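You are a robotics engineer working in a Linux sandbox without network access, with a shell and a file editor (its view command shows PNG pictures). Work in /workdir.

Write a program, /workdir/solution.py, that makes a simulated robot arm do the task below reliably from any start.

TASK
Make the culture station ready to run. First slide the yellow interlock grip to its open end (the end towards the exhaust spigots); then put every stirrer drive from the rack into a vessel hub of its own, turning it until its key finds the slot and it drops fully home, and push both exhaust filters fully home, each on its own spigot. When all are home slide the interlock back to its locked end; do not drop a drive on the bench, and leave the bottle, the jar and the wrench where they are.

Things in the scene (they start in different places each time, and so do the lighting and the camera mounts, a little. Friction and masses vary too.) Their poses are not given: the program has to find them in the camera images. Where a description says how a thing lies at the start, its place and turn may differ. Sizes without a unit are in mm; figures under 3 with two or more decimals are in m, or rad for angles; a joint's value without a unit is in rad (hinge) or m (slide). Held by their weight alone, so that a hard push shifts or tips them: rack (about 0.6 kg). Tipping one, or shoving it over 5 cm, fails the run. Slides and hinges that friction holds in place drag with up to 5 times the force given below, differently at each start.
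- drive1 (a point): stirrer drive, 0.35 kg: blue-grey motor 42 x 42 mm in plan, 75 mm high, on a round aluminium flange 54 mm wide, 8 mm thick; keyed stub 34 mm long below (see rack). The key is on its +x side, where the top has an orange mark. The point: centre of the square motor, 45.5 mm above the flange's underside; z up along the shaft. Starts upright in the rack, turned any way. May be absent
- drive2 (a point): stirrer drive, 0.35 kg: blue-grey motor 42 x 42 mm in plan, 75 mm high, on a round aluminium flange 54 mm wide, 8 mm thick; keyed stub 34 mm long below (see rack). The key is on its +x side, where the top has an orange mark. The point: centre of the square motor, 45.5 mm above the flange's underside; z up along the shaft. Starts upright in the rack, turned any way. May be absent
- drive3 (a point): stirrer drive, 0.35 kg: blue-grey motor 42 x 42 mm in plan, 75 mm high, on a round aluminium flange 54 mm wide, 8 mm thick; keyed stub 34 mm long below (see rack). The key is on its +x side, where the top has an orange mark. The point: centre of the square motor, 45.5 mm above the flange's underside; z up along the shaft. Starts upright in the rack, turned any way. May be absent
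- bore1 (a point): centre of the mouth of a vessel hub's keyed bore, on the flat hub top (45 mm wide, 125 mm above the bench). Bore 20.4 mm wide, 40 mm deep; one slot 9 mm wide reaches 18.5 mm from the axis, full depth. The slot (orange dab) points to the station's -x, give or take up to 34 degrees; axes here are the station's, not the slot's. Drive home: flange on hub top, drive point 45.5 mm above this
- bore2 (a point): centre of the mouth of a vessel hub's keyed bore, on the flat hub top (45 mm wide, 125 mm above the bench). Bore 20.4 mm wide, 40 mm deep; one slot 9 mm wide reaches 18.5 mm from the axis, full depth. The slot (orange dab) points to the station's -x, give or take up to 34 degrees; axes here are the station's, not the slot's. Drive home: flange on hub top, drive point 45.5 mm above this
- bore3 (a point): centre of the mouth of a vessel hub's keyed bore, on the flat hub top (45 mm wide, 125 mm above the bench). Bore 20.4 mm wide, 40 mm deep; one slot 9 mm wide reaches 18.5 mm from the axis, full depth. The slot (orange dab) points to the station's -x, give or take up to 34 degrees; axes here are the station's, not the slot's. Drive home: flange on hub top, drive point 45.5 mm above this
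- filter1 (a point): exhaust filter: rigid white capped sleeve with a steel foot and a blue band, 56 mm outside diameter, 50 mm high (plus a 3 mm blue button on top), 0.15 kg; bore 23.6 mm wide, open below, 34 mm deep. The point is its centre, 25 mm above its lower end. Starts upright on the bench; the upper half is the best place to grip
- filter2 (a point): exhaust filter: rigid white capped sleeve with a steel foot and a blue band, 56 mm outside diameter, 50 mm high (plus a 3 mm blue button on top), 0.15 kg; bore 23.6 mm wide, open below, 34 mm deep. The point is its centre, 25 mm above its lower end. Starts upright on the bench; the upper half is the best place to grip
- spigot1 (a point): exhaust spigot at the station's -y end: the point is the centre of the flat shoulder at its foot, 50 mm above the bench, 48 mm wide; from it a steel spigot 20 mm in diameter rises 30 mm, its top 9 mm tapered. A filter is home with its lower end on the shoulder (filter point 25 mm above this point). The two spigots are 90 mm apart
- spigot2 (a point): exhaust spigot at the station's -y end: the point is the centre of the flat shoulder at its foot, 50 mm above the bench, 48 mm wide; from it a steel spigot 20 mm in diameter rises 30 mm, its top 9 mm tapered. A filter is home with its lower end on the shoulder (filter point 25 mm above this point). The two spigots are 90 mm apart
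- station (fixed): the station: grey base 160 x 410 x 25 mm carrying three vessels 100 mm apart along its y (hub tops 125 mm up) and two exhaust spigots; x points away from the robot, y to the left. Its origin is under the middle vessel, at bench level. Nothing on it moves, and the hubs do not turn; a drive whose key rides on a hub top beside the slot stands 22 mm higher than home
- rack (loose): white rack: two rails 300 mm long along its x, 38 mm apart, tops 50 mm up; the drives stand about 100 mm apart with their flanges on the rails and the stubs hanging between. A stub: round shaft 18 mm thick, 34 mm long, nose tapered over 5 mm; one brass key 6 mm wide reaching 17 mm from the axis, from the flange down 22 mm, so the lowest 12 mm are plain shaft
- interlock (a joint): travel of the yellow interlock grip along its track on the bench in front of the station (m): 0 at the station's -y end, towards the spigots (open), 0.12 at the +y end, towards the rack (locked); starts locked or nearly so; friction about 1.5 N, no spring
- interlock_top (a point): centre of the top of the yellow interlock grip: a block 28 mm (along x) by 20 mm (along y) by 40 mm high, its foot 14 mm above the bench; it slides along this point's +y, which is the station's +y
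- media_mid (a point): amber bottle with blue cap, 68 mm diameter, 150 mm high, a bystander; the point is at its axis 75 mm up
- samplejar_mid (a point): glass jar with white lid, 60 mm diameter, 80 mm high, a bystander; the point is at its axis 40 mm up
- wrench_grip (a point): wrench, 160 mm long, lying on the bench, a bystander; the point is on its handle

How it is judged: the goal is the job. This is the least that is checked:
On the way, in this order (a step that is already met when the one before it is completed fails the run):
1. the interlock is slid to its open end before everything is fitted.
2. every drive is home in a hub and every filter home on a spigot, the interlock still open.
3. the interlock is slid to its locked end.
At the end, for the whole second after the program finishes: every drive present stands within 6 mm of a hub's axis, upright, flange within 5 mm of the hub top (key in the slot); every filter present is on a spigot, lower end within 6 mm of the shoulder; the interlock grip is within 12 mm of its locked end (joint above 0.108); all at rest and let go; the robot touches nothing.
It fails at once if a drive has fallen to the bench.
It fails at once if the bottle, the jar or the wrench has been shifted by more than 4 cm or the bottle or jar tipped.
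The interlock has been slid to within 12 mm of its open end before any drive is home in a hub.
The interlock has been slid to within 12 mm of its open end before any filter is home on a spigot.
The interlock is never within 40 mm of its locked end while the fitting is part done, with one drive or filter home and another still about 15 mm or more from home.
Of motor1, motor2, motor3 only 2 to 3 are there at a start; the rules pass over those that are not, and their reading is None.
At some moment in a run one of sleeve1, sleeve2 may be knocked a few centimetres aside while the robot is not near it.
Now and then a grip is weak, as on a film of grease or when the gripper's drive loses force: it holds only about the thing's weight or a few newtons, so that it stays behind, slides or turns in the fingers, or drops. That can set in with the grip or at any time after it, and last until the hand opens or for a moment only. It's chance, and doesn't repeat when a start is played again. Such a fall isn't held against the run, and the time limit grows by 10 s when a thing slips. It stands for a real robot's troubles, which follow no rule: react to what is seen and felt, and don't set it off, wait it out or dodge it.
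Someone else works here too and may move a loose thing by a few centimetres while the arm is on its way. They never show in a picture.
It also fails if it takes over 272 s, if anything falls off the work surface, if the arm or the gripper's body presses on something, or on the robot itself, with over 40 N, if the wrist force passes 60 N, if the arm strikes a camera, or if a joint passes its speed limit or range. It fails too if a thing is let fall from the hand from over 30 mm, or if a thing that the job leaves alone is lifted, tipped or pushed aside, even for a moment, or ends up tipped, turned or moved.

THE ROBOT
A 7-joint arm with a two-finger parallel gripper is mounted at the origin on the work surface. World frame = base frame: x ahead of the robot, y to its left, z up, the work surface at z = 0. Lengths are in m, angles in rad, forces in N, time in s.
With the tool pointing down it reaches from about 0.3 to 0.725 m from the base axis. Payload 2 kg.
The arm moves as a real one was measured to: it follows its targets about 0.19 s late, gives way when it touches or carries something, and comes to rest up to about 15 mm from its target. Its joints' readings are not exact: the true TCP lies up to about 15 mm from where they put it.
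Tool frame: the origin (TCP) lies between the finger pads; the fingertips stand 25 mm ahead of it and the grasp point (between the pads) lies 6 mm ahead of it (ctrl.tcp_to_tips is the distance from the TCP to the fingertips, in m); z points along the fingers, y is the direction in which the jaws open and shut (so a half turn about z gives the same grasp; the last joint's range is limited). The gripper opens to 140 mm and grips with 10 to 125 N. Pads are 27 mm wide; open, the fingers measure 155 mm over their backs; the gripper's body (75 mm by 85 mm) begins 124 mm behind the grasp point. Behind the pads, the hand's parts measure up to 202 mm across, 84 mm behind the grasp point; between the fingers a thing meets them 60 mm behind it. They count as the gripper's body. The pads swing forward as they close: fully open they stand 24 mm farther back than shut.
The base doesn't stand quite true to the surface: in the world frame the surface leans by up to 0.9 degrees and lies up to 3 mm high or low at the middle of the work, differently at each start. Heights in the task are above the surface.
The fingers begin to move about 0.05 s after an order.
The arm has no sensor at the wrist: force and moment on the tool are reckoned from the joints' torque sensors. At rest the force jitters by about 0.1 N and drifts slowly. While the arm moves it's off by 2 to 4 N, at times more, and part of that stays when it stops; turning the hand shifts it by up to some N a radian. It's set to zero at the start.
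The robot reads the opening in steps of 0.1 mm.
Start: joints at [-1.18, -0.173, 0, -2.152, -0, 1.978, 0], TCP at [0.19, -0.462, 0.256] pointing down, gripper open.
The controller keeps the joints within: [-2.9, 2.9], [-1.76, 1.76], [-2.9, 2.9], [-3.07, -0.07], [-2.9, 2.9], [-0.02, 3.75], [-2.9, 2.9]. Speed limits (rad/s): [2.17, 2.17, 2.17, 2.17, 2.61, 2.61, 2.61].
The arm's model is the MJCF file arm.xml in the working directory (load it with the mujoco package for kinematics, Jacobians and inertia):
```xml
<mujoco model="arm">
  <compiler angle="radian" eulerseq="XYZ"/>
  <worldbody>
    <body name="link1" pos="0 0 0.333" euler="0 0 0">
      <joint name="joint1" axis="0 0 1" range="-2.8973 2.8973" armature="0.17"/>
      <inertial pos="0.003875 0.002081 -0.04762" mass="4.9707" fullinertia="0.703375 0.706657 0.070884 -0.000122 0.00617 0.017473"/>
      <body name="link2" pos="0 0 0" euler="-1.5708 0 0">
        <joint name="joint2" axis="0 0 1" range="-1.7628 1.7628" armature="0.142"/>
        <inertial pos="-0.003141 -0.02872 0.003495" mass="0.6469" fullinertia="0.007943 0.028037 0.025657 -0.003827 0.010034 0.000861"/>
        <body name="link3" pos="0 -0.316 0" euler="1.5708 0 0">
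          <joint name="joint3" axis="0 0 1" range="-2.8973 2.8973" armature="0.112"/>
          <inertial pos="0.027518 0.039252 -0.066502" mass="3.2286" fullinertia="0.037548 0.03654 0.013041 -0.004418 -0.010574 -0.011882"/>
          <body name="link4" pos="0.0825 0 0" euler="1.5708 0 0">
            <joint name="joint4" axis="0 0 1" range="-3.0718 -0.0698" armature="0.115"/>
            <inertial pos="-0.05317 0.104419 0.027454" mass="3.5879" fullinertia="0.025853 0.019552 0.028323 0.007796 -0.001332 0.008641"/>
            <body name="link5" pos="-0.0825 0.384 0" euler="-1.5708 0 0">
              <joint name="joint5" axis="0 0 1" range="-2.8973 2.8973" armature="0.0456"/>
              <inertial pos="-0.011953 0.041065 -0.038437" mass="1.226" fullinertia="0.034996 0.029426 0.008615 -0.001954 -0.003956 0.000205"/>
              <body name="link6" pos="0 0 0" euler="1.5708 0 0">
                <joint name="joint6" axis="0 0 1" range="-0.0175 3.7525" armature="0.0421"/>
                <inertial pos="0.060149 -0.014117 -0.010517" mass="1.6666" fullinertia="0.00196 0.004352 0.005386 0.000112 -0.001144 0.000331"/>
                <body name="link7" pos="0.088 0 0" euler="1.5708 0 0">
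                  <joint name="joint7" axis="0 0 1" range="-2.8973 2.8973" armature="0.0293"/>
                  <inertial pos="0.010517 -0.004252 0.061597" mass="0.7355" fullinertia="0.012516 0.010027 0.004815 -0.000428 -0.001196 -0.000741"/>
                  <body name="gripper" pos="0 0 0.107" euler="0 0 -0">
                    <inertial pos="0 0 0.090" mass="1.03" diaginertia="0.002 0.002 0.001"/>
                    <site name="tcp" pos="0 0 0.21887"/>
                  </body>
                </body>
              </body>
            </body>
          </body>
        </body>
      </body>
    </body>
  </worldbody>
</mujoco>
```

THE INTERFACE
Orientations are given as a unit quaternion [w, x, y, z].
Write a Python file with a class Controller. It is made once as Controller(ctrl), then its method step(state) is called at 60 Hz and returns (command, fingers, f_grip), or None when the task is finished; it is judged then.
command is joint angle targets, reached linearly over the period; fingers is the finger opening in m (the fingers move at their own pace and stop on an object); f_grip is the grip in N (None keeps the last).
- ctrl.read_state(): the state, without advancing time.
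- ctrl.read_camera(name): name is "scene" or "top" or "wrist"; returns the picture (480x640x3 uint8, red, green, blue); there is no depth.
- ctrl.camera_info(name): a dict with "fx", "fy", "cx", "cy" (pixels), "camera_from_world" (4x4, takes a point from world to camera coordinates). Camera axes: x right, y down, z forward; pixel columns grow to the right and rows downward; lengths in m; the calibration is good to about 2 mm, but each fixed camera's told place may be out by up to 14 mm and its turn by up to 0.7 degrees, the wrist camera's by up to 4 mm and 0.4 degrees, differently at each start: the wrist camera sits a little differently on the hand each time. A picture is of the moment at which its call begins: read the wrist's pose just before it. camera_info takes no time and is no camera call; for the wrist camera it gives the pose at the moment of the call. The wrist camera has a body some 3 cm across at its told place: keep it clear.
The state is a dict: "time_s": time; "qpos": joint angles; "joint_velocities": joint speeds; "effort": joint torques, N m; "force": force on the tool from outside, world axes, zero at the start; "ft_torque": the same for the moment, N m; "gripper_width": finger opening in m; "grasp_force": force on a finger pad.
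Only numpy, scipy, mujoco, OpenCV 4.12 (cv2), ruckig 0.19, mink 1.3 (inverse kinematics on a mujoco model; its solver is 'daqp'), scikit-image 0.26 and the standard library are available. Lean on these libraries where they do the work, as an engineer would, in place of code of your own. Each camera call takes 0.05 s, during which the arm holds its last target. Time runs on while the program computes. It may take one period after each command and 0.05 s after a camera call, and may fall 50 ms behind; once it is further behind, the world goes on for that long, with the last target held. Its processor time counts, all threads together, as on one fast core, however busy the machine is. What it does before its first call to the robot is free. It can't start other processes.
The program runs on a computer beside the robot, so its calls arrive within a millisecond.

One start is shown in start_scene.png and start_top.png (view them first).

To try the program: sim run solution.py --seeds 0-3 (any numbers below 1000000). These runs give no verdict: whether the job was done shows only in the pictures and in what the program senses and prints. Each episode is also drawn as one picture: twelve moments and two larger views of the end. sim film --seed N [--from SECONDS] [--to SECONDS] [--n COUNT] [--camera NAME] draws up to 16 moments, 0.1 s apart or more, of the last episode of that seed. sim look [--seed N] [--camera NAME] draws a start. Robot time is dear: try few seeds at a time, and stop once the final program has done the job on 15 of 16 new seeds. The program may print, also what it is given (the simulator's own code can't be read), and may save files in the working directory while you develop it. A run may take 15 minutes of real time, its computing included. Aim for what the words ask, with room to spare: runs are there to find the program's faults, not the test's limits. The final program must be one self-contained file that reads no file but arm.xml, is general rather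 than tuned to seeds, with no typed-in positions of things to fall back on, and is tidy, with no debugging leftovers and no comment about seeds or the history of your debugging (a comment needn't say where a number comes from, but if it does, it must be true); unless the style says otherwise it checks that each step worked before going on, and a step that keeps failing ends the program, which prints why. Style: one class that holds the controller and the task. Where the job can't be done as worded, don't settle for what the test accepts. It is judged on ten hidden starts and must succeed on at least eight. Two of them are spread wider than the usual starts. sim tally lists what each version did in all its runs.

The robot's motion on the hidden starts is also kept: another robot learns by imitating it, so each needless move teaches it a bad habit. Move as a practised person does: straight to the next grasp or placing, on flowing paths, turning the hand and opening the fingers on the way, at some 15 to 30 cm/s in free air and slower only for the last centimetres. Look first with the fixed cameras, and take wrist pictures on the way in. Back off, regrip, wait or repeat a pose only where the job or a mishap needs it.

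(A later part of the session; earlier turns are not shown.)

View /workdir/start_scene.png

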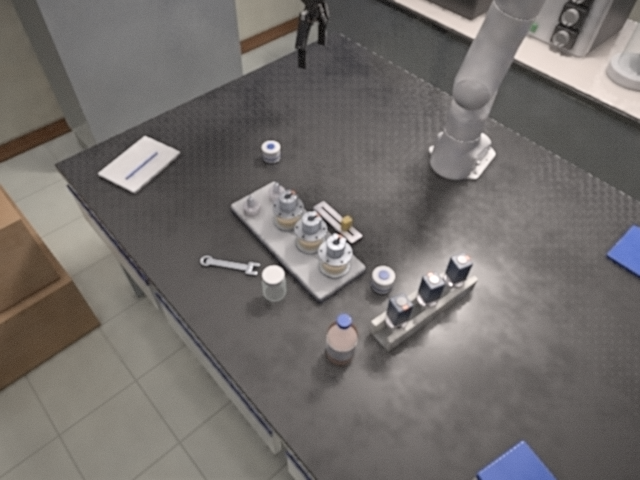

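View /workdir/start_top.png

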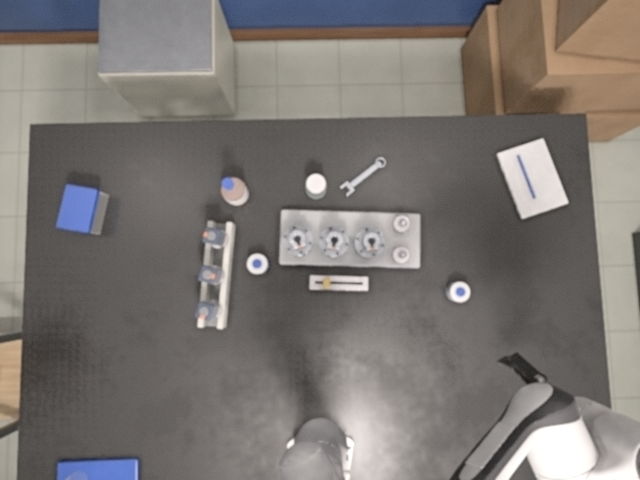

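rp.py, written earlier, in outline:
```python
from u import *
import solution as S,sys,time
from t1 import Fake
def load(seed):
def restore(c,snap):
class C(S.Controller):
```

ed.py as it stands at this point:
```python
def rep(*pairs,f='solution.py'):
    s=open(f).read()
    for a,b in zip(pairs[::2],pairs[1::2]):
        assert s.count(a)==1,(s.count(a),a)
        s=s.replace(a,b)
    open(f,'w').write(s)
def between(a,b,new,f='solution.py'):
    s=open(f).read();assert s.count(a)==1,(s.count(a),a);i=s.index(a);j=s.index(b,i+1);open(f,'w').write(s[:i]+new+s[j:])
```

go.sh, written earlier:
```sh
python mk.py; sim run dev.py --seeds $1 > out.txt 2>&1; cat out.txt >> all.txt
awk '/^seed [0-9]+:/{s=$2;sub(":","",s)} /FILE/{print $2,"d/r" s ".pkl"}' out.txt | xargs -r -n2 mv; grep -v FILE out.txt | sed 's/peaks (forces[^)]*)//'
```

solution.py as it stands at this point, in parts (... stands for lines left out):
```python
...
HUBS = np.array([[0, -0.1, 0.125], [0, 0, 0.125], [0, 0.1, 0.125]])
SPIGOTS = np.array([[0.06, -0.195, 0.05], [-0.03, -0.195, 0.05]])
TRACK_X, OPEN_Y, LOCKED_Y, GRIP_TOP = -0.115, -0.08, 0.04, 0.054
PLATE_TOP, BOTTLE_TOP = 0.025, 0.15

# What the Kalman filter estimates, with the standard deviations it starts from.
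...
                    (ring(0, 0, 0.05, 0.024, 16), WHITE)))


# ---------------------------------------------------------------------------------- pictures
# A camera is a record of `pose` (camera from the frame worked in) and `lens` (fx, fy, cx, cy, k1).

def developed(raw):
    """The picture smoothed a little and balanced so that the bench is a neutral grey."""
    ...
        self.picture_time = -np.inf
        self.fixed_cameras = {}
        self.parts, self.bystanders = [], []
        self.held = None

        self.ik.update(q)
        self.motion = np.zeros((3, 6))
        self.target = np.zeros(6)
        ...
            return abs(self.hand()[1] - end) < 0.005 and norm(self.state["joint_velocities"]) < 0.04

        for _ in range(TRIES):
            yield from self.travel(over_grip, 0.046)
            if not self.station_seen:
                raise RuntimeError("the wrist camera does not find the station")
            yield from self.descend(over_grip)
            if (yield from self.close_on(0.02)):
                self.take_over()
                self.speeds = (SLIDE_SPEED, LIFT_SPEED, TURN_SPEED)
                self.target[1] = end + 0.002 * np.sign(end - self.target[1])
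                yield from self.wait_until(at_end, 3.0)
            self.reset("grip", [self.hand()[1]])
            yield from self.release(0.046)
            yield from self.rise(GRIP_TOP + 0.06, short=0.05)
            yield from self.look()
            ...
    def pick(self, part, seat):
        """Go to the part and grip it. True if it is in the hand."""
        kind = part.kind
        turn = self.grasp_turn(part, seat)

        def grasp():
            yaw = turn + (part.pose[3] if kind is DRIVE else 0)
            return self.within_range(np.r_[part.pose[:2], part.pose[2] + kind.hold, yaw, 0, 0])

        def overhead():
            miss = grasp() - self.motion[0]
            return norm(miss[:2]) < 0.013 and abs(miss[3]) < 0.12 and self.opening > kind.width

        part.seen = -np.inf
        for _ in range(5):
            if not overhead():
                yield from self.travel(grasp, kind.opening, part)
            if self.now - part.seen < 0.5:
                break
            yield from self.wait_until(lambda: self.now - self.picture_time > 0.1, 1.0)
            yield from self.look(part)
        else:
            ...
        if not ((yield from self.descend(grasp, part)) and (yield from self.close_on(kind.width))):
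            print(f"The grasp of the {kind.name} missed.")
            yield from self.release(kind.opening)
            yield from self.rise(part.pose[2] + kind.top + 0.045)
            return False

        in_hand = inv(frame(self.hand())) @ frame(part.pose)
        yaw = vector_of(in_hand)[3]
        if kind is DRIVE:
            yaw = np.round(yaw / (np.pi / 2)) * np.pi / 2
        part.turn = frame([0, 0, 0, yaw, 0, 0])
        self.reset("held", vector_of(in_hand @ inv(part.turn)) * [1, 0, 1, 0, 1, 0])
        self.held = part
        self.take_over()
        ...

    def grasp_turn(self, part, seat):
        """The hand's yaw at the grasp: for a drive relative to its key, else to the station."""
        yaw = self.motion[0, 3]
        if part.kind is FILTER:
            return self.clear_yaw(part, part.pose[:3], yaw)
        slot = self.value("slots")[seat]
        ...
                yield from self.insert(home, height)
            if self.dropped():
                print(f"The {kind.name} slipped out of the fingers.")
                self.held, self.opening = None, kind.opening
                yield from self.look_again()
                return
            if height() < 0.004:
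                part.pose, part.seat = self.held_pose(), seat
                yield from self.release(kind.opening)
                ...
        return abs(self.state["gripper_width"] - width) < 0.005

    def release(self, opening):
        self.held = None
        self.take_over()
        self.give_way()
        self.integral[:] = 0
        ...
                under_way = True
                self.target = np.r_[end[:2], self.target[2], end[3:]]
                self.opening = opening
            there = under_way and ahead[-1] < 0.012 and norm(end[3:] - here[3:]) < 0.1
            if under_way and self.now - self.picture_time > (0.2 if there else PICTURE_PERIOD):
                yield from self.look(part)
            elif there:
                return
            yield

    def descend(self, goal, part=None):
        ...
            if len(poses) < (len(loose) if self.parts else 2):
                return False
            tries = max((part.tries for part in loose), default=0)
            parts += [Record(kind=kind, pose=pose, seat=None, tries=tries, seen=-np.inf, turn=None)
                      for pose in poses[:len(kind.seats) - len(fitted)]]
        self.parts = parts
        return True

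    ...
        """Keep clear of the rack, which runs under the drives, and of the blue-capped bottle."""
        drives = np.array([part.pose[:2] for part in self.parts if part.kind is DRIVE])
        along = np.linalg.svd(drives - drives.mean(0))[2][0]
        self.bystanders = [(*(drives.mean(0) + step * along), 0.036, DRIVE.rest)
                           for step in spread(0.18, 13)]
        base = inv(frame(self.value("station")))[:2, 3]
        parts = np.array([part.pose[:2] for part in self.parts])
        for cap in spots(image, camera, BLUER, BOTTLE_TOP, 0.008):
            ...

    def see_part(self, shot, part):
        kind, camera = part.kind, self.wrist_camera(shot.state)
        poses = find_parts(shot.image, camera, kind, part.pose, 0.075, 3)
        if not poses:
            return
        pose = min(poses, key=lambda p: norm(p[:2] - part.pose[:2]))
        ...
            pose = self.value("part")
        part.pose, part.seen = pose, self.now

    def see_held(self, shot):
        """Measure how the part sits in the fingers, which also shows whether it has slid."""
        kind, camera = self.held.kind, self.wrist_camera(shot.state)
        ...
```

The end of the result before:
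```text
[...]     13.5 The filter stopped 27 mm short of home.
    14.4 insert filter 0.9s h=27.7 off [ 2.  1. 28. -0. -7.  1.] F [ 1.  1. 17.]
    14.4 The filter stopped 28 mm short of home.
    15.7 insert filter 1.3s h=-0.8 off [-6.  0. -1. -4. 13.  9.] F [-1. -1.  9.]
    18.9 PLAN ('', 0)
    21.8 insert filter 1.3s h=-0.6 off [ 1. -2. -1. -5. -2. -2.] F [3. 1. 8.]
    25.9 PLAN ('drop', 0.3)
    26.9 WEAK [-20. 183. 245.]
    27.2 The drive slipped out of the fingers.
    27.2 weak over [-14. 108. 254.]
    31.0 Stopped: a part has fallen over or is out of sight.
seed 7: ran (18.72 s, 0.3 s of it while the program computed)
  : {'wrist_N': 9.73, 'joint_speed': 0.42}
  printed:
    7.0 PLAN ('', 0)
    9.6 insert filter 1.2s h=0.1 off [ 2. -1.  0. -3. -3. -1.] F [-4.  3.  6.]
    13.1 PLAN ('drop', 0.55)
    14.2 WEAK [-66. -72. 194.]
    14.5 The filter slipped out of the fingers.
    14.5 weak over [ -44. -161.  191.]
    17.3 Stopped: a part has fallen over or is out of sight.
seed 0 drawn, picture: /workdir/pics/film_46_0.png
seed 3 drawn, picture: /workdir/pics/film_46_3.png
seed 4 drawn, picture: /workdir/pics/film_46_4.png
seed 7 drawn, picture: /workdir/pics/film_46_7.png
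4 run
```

```bash
cd /workdir; cat > fx.py <<'E'
from rp import *
o=[]
for sd in sys.argv[1:]:
    L,P,F,m=load(sd)
    for f,sl in zip(F[-2:],(np.s_[130:350,170:490],np.s_[150:370,180:500])):o.append(cv2.resize(f[3][sl],None,fx=2.6,fy=2.6,interpolation=cv2.INTER_CUBIC))
grid(o,2,'pics/b.png')
E
python fx.py 0 3 4 7; python rp.py 0 9 13
```

View /workdir/pics/b.png

View /workdir/pics/a.png

```text
9.43 54ms [('slots', 148, 1), ('held', 34, 1)] hand [ -45. -180.  146.   56.   -2.    4.] held [  0.2   0.  -38.6  -0.   -2.3  -0.2]
9.52 42ms [('slots', 132, 1), ('held', 42, 1)] hand [ -22. -182.  145.   58.   -1.    3.] held [  0.8  -0.1 -52.    0.   -2.3   0. ]
9.60 33ms [('slots', 160, 1)] hand [   1. -184.  144.   60.   -2.    2.] held [  0.8  -0.1 -52.    0.   -2.4   0.1]
9.68 29ms [('slots', 164, 1)] hand [  22. -186.  140.   62.    0.   -0.] held [  0.8  -0.1 -51.9   0.   -2.4   0.1]
9.77 30ms [('slots', 160, 1)] hand [  41. -189.  136.   63.    1.   -0.] held [  0.8  -0.1 -51.9   0.   -2.4   0.1]
10.82 41ms [('slots', 159, 1)] hand [  78. -197.  158.   74.    1.   -0.] part [  42.3 -152.8   25.     0. ]
11.36 37ms [('slots', 136, 1)] hand [  56. -169.  128. -343.    3.   -2.] part [  42.3 -152.8   25.     0. ]
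11.54 37ms [('slots', 142, 1)] hand [  48. -161.  134. -532.   -2.   -2.] part [  42.3 -152.8   25.     0. ]
11.71 38ms [('slots', 149, 1)] hand [  41. -152.  127. -583.   -1.   -4.] part [  42.3 -152.8   25.     0. ]
11.89 41ms [('slots', 147, 1)] hand [  41. -152.  127. -578.   -2.   -4.] part [  42.3 -152.8   25.     0. ]
12.07 41ms [('slots', 147, 1)] hand [  42. -153.  128. -578.   -5.   -3.] part [  42.3 -152.8   25.     0. ]
12.26 42ms [('slots', 148, 1)] hand [  42. -153.  128. -578.   -4.   -3.] part [  42.3 -152.8   25.     0. ]
```

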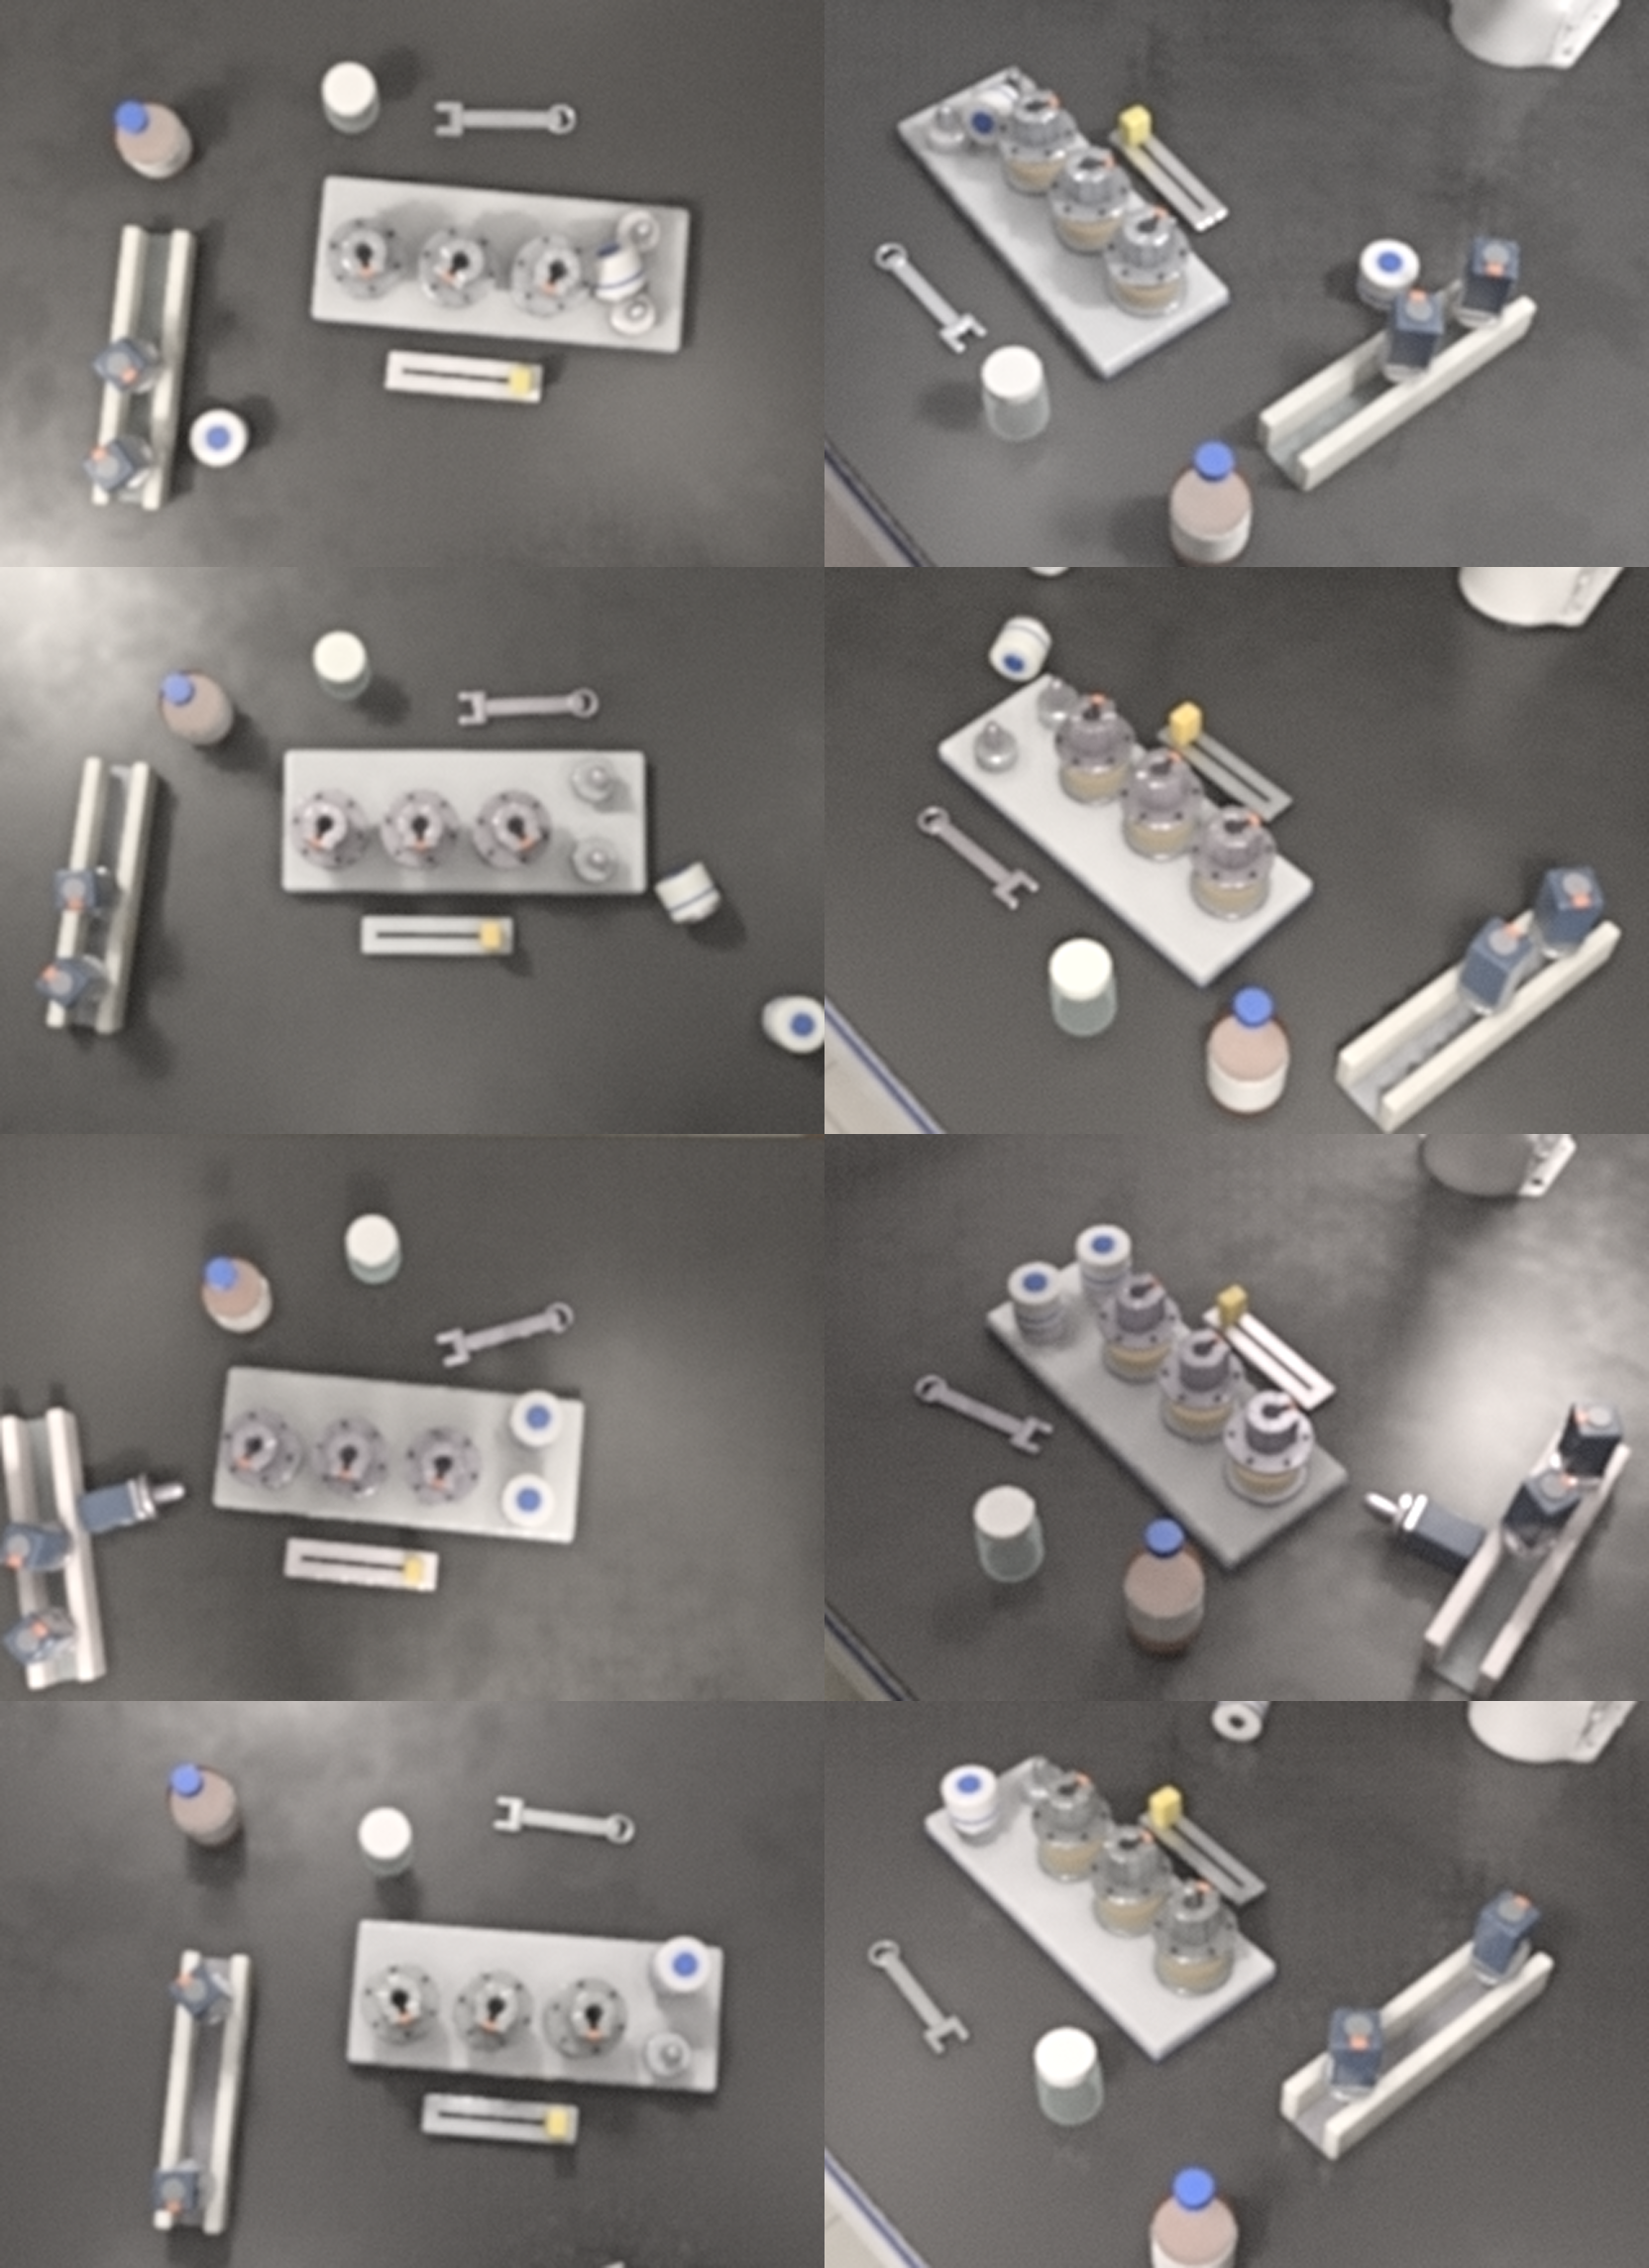

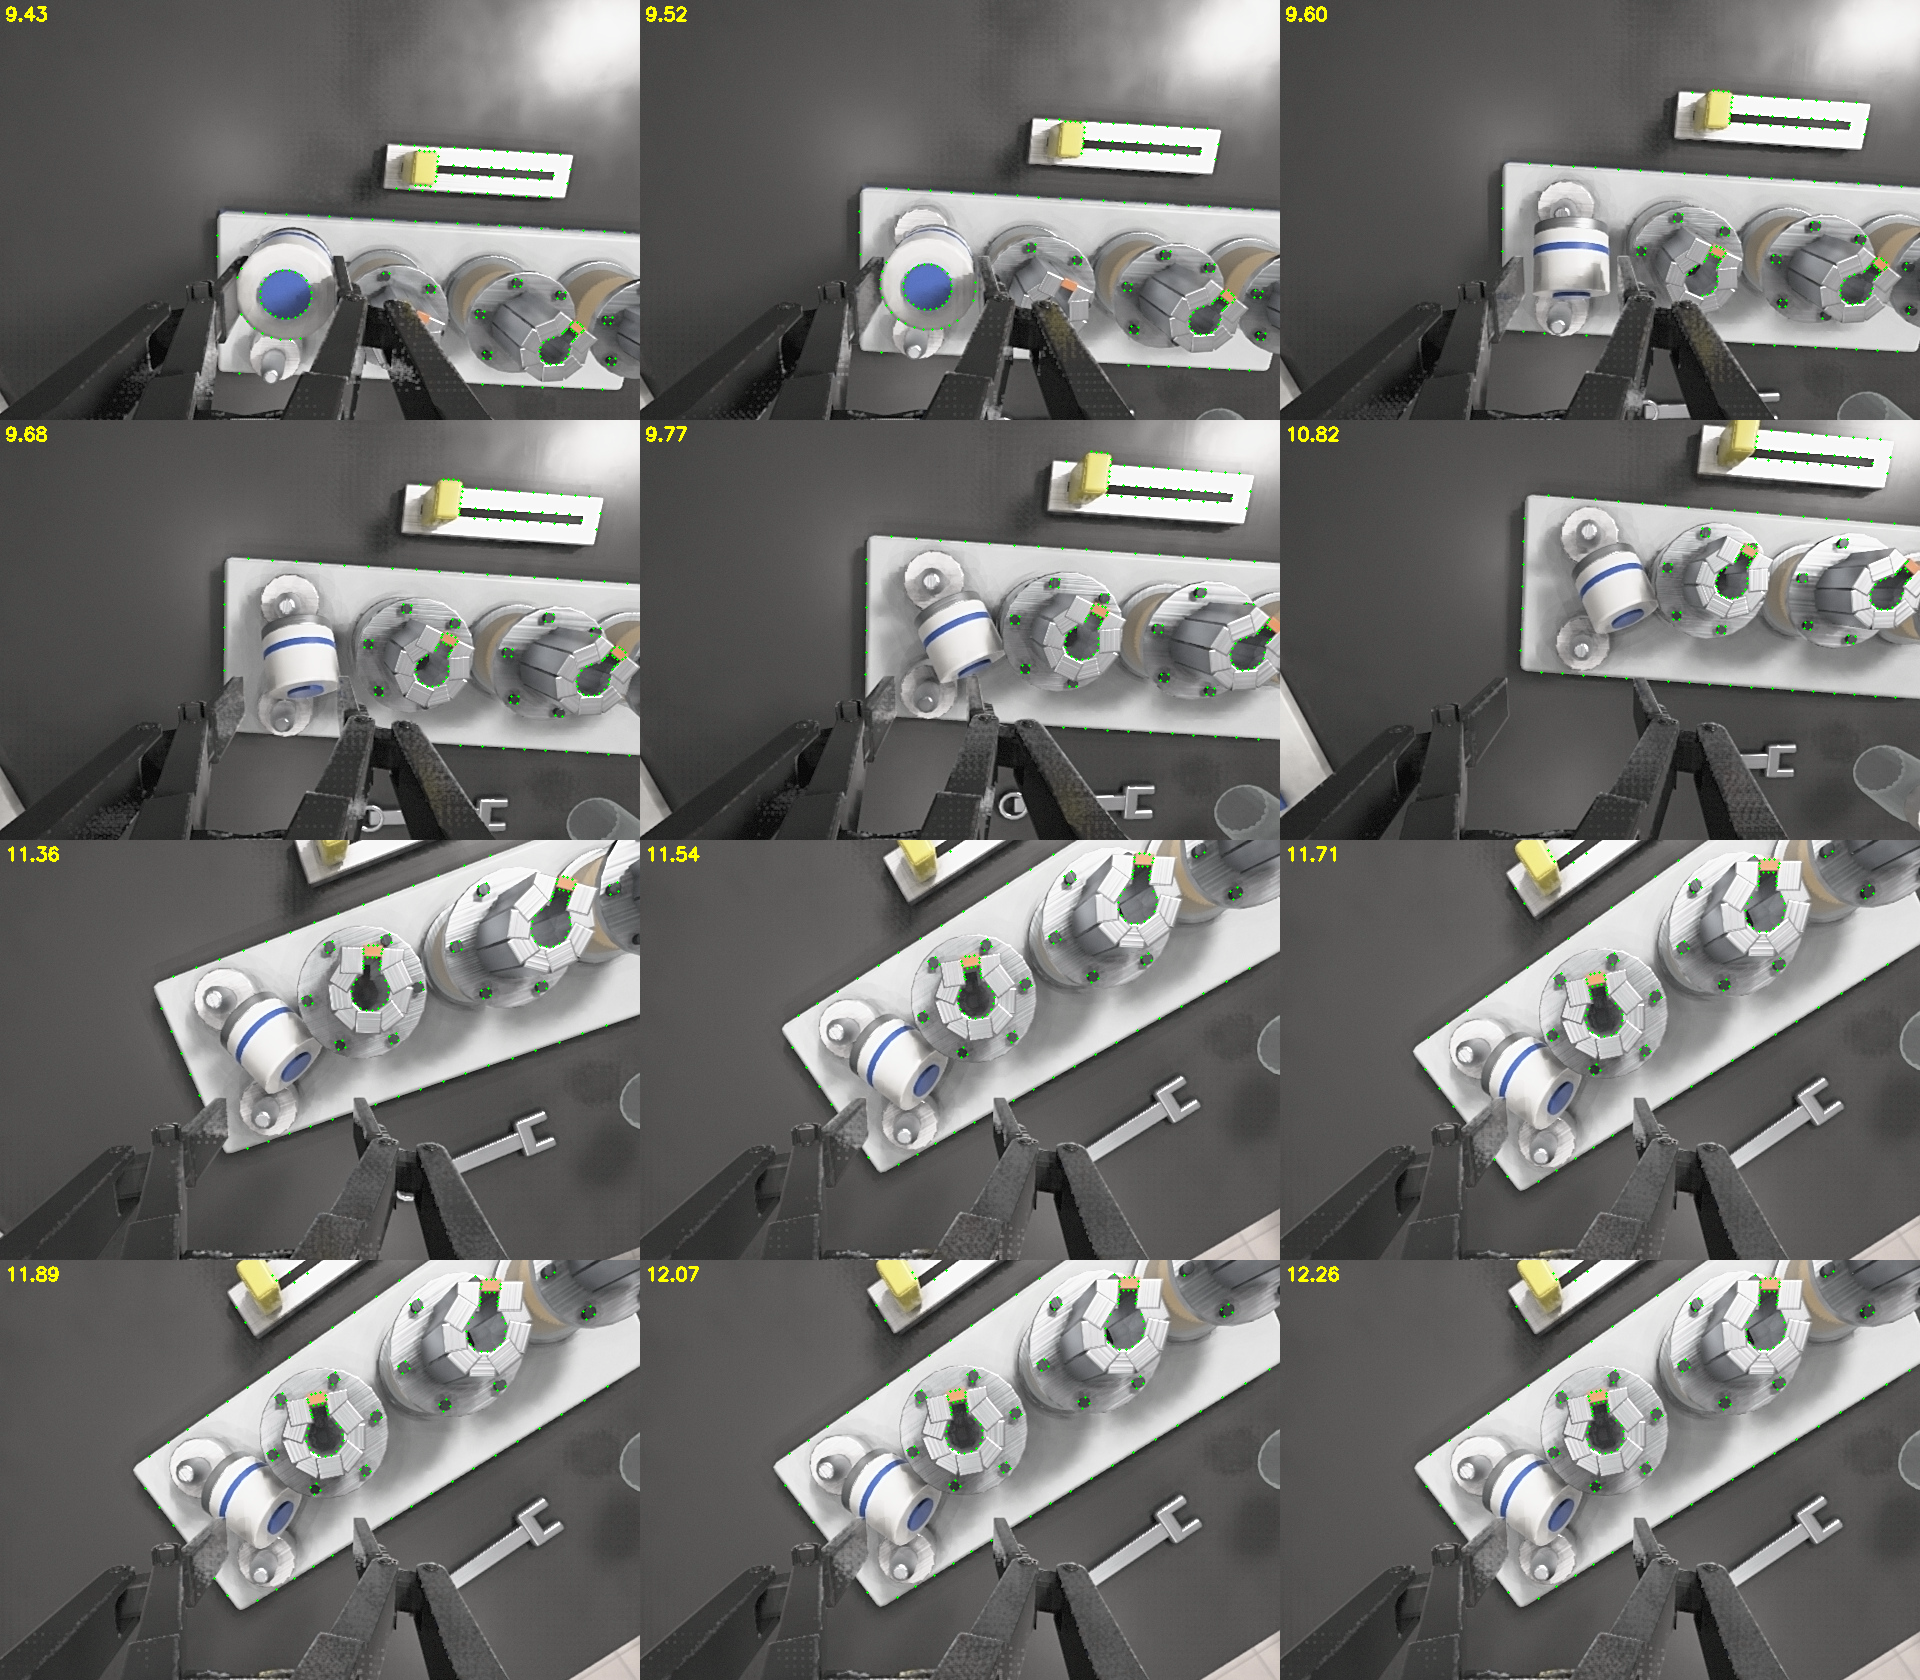

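```bash
cd /workdir; export OMP_NUM_THREADS=1 OPENBLAS_NUM_THREADS=1; python - <<'E'
from ed import *
rep('''            there = under_way and ahead[-1] < 0.012 and norm(end[3:] - here[3:]) < 0.1
            if under_way and self.now - self.picture_time > (0.2 if there else PICTURE_PERIOD):
                yield from self.look(part)
            elif there:
                return
''','''                if ahead[-1] < 0.016 and norm(end[3:] - here[3:]) < 0.1:
                    return
                if self.now - self.picture_time > (0.15 if ahead[-1] < 0.04 else PICTURE_PERIOD):
                    yield from self.look(part)
''','norm(miss[:2]) < 0.013','norm(miss[:2]) < 0.018',
'self.travel(over_grip, 0.046)','self.travel(over_grip, GRIP_OPENING)','self.release(0.046)','self.release(GRIP_OPENING)','close_on(0.02)','close_on(GRIP_WIDTH)',
'PLATE_TOP, BOTTLE_TOP =','GRIP_WIDTH, GRIP_OPENING = 0.02, 0.042\nPLATE_TOP, BOTTLE_TOP =',
'''            yield from self.descend(over_grip)
            if (yield from self.close_on(GRIP_WIDTH)):
''','''            if (yield from self.descend(over_grip)) and (yield from self.close_on(GRIP_WIDTH)):
''','''            self.reset("grip", [self.hand()[1]])
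''','''                self.reset("grip", [self.hand()[1]])
''',
'''        turn = self.grasp_turn(part, seat)

        def grasp():
''','''        turn, planned_for = self.grasp_turn(part, seat), part.pose

        def grasp():
            nonlocal turn, planned_for
            change = part.pose - planned_for
            if norm(change[:2]) > 0.014 or abs(change[3]) > 0.3:
                turn, planned_for = self.grasp_turn(part, seat), part.pose
''','''        yaw = self.motion[0, 3]
        if part.kind is FILTER:''','''        yaw = self.target[3]
        if part.kind is FILTER:''',
'''            if self.now - part.seen < 0.5:
                break
''','''            if self.now - part.seen < 0.5 and overhead():
                break
''',
'''            yield from self.rise(part.pose[2] + kind.top + 0.045)
''','''            yield from self.rise(part.pose[2] + kind.top + 0.045)
            self.target[3] += np.copysign(1.0, self.bearing(part.pose) - self.target[3])
''',
'''                self.held, self.opening = None, kind.opening
''','''                self.held, self.opening = None, kind.opening
                if self.yielding:
                    self.take_over()
''',
'''        poses = find_parts(shot.image, camera, kind, part.pose, 0.075, 3)
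''','''        if kind is DRIVE:
            self.count_drives(shot, camera, part)
        poses = find_parts(shot.image, camera, kind, part.pose, 0.075, 3)
''','''    def see_held''','''    def count_drives(self, shot, camera, part):
        """Add a drive that stands in the rack but that the fixed cameras did not make out."""
        known = np.array([other.pose[:2] for other in self.parts if other.kind is DRIVE])
        if len(known) == len(HUBS):
            return
        for pose in find_parts(shot.image, camera, DRIVE, part.pose, 0.25, 5):
            if (norm(known - pose[:2], axis=1).min() > 0.07
                    and norm(self.rack - pose[:2], axis=1).min() < 0.025):
                self.parts.append(new_part(DRIVE, pose))
                return

    def see_held''','''            parts += [Record(kind=kind, pose=pose, seat=None, tries=tries, seen=-np.inf, turn=None)
                      for pose in poses[:len(kind.seats) - len(fitted)]]
''','''            parts += [new_part(kind, pose, tries) for pose in poses[:len(kind.seats) - len(fitted)]]
''','''        self.bystanders = [(*(drives.mean(0) + step * along), 0.036, DRIVE.rest)
                           for step in spread(0.18, 13)]
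''','''        self.rack = drives.mean(0) + np.outer(spread(0.18, 13), along)
        self.bystanders = [(x, y, 0.036, DRIVE.rest) for x, y in self.rack]
''','''        self.held = None

        self.ik''','''        self.rack = np.zeros((1, 2))
        self.held = None

        self.ik''','''

# ---------------------------------------------------------------------------------- pictures''','''

def new_part(kind, pose, tries=0):
    """`seat` is set once it is home, `turn` is its yaw in the hand, `seen` its last sighting."""
    return Record(kind=kind, pose=pose, tries=tries, seat=None, turn=None, seen=-np.inf)


# ---------------------------------------------------------------------------------- pictures''')
E
INJ="{.6111:{3:('yaw',.22),4:('xy',.006)},.5943:{1:('drop',.995),4:('drop',.995)},.5437:{3:('yaw',-.2),4:('drop',.003)}}" sh go.sh 0,3,4,13
```

```text
seed 0: ran (40.56 s, 0.26 s of it while the program computed)
  : {'wrist_N': 16.07, 'joint_speed': 0.53}
  printed:
    6.7 PLAN ('', 0)
    9.1 insert filter 1.2s h=0.5 off [ 2. -0.  0. -1.  1.  1.] F [-10.  -2.   8.]
    13.1 PLAN ('', 0)
    16.5 insert filter 1.5s h=-1.2 off [ 2.  1. -1. -3. -4.  1.] F [-10.  -5.   7.]
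    20.6 PLAN ('yaw', 0.22)
    23.5 insert drive 1.4s h=9.4 off [ 0.  1.  9. -3. -7.  4.] F [-6.  2.  5.]
    23.5 The drive stopped 9 mm short of home.
    25.3 insert drive 1.8s h=13.4 off [ 0.  1. 13. -2. -6.  3.] F [-6.  1.  2.]
    25.3 The drive stopped 13 mm short of home.
    27.2 insert drive 1.9s h=9.5 off [-3.  1. 10. -2.  1.  1.] F [-7.  2.  4.]
    27.2 The drive stopped 10 mm short of home.
    28.8 The key rides on the hub; turning the drive.
    35.5 insert drive 8.3s h=6.6 off [   1.   -0.    7. -241.  -11.    8.] F [-1.  1. -4.]
    35.5 The drive stopped 7 mm short of home.
    37.8 insert drive 2.4s h=8.0 off [ 0. -3.  8. -9. -5. -1.] F [-7. -1.  5.]
    37.8 The drive stopped 8 mm short of home.
    39.1 insert drive 1.3s h=33.7 off [  5.  -6.  34.  -5. -15.   3.] F [-6.  2.  7.]
    39.1 The drive stopped 34 mm short of home.
    39.1 Stopped: the drive does not go home.
seed 3: ran (43.67 s, 0.27 s of it while the program computed)
  : {'wrist_N': 23.82, 'joint_speed': 0.44}; upsets: ['sleeve1 was moved 25 mm at 2.2 s', 'sleeve2 knocked at 33.3 s']
  printed:
    7.5 PLAN ('drop', 0.995)
    9.7 WEAK [ -31. -195.  139.]
    10.0 insert filter 0.6s h=-5.2 off [ 1.  1. -5.  3. -1. -3.] F [-2. -1. -1.]
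    10.0 The filter slipped out of the fingers.
    10.0 weak over [ -29. -194.  125.]
    12.9 PLAN ('', 0)
    14.9 insert filter 1.9s h=-0.2 off [ 0. -1. -0. -1. -1. -1.] F [-5.  1.  3.]
    17.9 PLAN ('', 0)
    21.0 insert filter 1.6s h=0.5 off [ 1. -2.  0. -3. -3.  0.] F [-4.  0.  5.]
    25.1 PLAN ('drop', 0.995)
    26.9 WEAK [  1.   0. 228.]
    27.2 weak over [  5.   1. 222.]
    27.5 insert drive 0.8s h=38.0 off [  7.   2.  38.   3. -23.  -1.] F [-4.  0. 10.]
    27.5 The drive stopped 38 mm short of home.
    30.6 insert drive 3.1s h=38.0 off [  5.   1.  38.   0. -16.   2.] F [-0.  1. 18.]
    30.6 The drive stopped 38 mm short of home.
    31.4 insert drive 0.8s h=37.6 off [ 3.  1. 38.  1. -7.  3.] F [-1.  2. 20.]
    31.4 The drive stopped 38 mm short of home.
    35.0 insert drive 3.6s h=39.2 off [ 5.  0. 39.  1. -8. -0.] F [ 6. -2. 16.]
    35.0 The drive stopped 39 mm short of home.
    38.6 insert drive 3.6s h=37.8 off [  6.  -1.  38.   2. -15.  -4.] F [ 0. -9. 22.]
    38.6 The drive stopped 38 mm short of home.
    42.2 insert drive 3.6s h=38.7 off [ 3.  3. 39. -1. -6.  6.] F [ 3.  2. 18.]
    42.2 The drive stopped 39 mm short of home.
    42.2 Stopped: the drive does not go home.
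seed 4: ran (37.1 s, 0.38 s of it while the program computed)
  : {'wrist_N': 18.5, 'joint_speed': 0.76}
  printed:
    7.6 PLAN ('', 0)
    10.8 insert filter 1.5s h=-0.6 off [ 2.  1. -1.  2. -5.  2.] F [ 1. -0.  7.]
    13.9 PLAN ('', 0)
    16.8 insert filter 1.5s h=-0.3 off [ 1. -1. -0. -5. -4. -1.] F [ 3. -0.  5.]
    20.6 The drive slips; gripping it again.
    20.6 WEAK [-30. 327. 110.]
    21.2 weak over [-30. 327. 163.]
    22.7 PLAN ('yaw', -0.2)
    26.0 The key rides on the hub; turning the drive.
    27.1 insert drive 2.3s h=-0.7 off [  2.   1.  -1. 154.  -2.  -6.] F [3. 2. 3.]
    30.9 PLAN ('drop', 0.003)
    31.1 WEAK [-121.  311.  186.]
    31.4 The drive slipped out of the fingers.
    31.4 weak over [-87. 232. 254.]
    35.6 Stopped: a part has fallen over or is out of sight.
seed 13: ran (50.45 s, 0.4 s of it while the program computed)
  : {'wrist_N': 20.26, 'joint_speed': 0.78}; upsets: ['sleeve1 was moved 32 mm at 0.7 s', 'sleeve1 knocked at 48.4 s']
  printed:
    7.4 PLAN ('drop', 0.995)
    8.8 WEAK [  61. -194.  129.]
    9.2 insert filter 0.6s h=6.4 off [  3.   7.   6.   6. -11.  -0.] F [-1.  7. 16.]
    9.2 The filter slipped out of the fingers.
    9.2 weak over [  66. -188.  127.]
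    15.7 PLAN ('', 0)
    17.6 insert filter 1.9s h=0.7 off [ 1. -1.  1. -1. -3.  2.] F [-0.  1.  7.]
    21.4 PLAN ('', 0)
    24.7 insert filter 1.5s h=0.5 off [ 1.  1.  1. -1.  1.  5.] F [-1.  1.  8.]
    28.6 PLAN ('drop', 0.995)
    30.6 WEAK [   0. -100.  234.]
    30.9 weak over [   3. -100.  229.]
    31.2 insert drive 0.8s h=-0.2 off [  1.   1.  -0.   2. -19.  -1.] F [-0. -1. 13.]
    34.8 PLAN ('', 0)
    37.7 insert drive 1.4s h=-2.2 off [ 1.  1. -2.  3.  0. -3.] F [ 3. -0.  3.]
    41.4 PLAN ('', 0)
    43.9 insert drive 1.2s h=-0.0 off [ 2.  1. -0. -0. -1.  0.] F [ 2. -2.  6.]
    48.9 Done: 5 parts are home and the interlock is locked.
seed 0 drawn, picture: /workdir/pics/film_50_0.png
seed 3 drawn, picture: /workdir/pics/film_50_3.png
seed 4 drawn, picture: /workdir/pics/film_50_4.png
seed 13 drawn, picture: /workdir/pics/film_50_13.png
4 run
```

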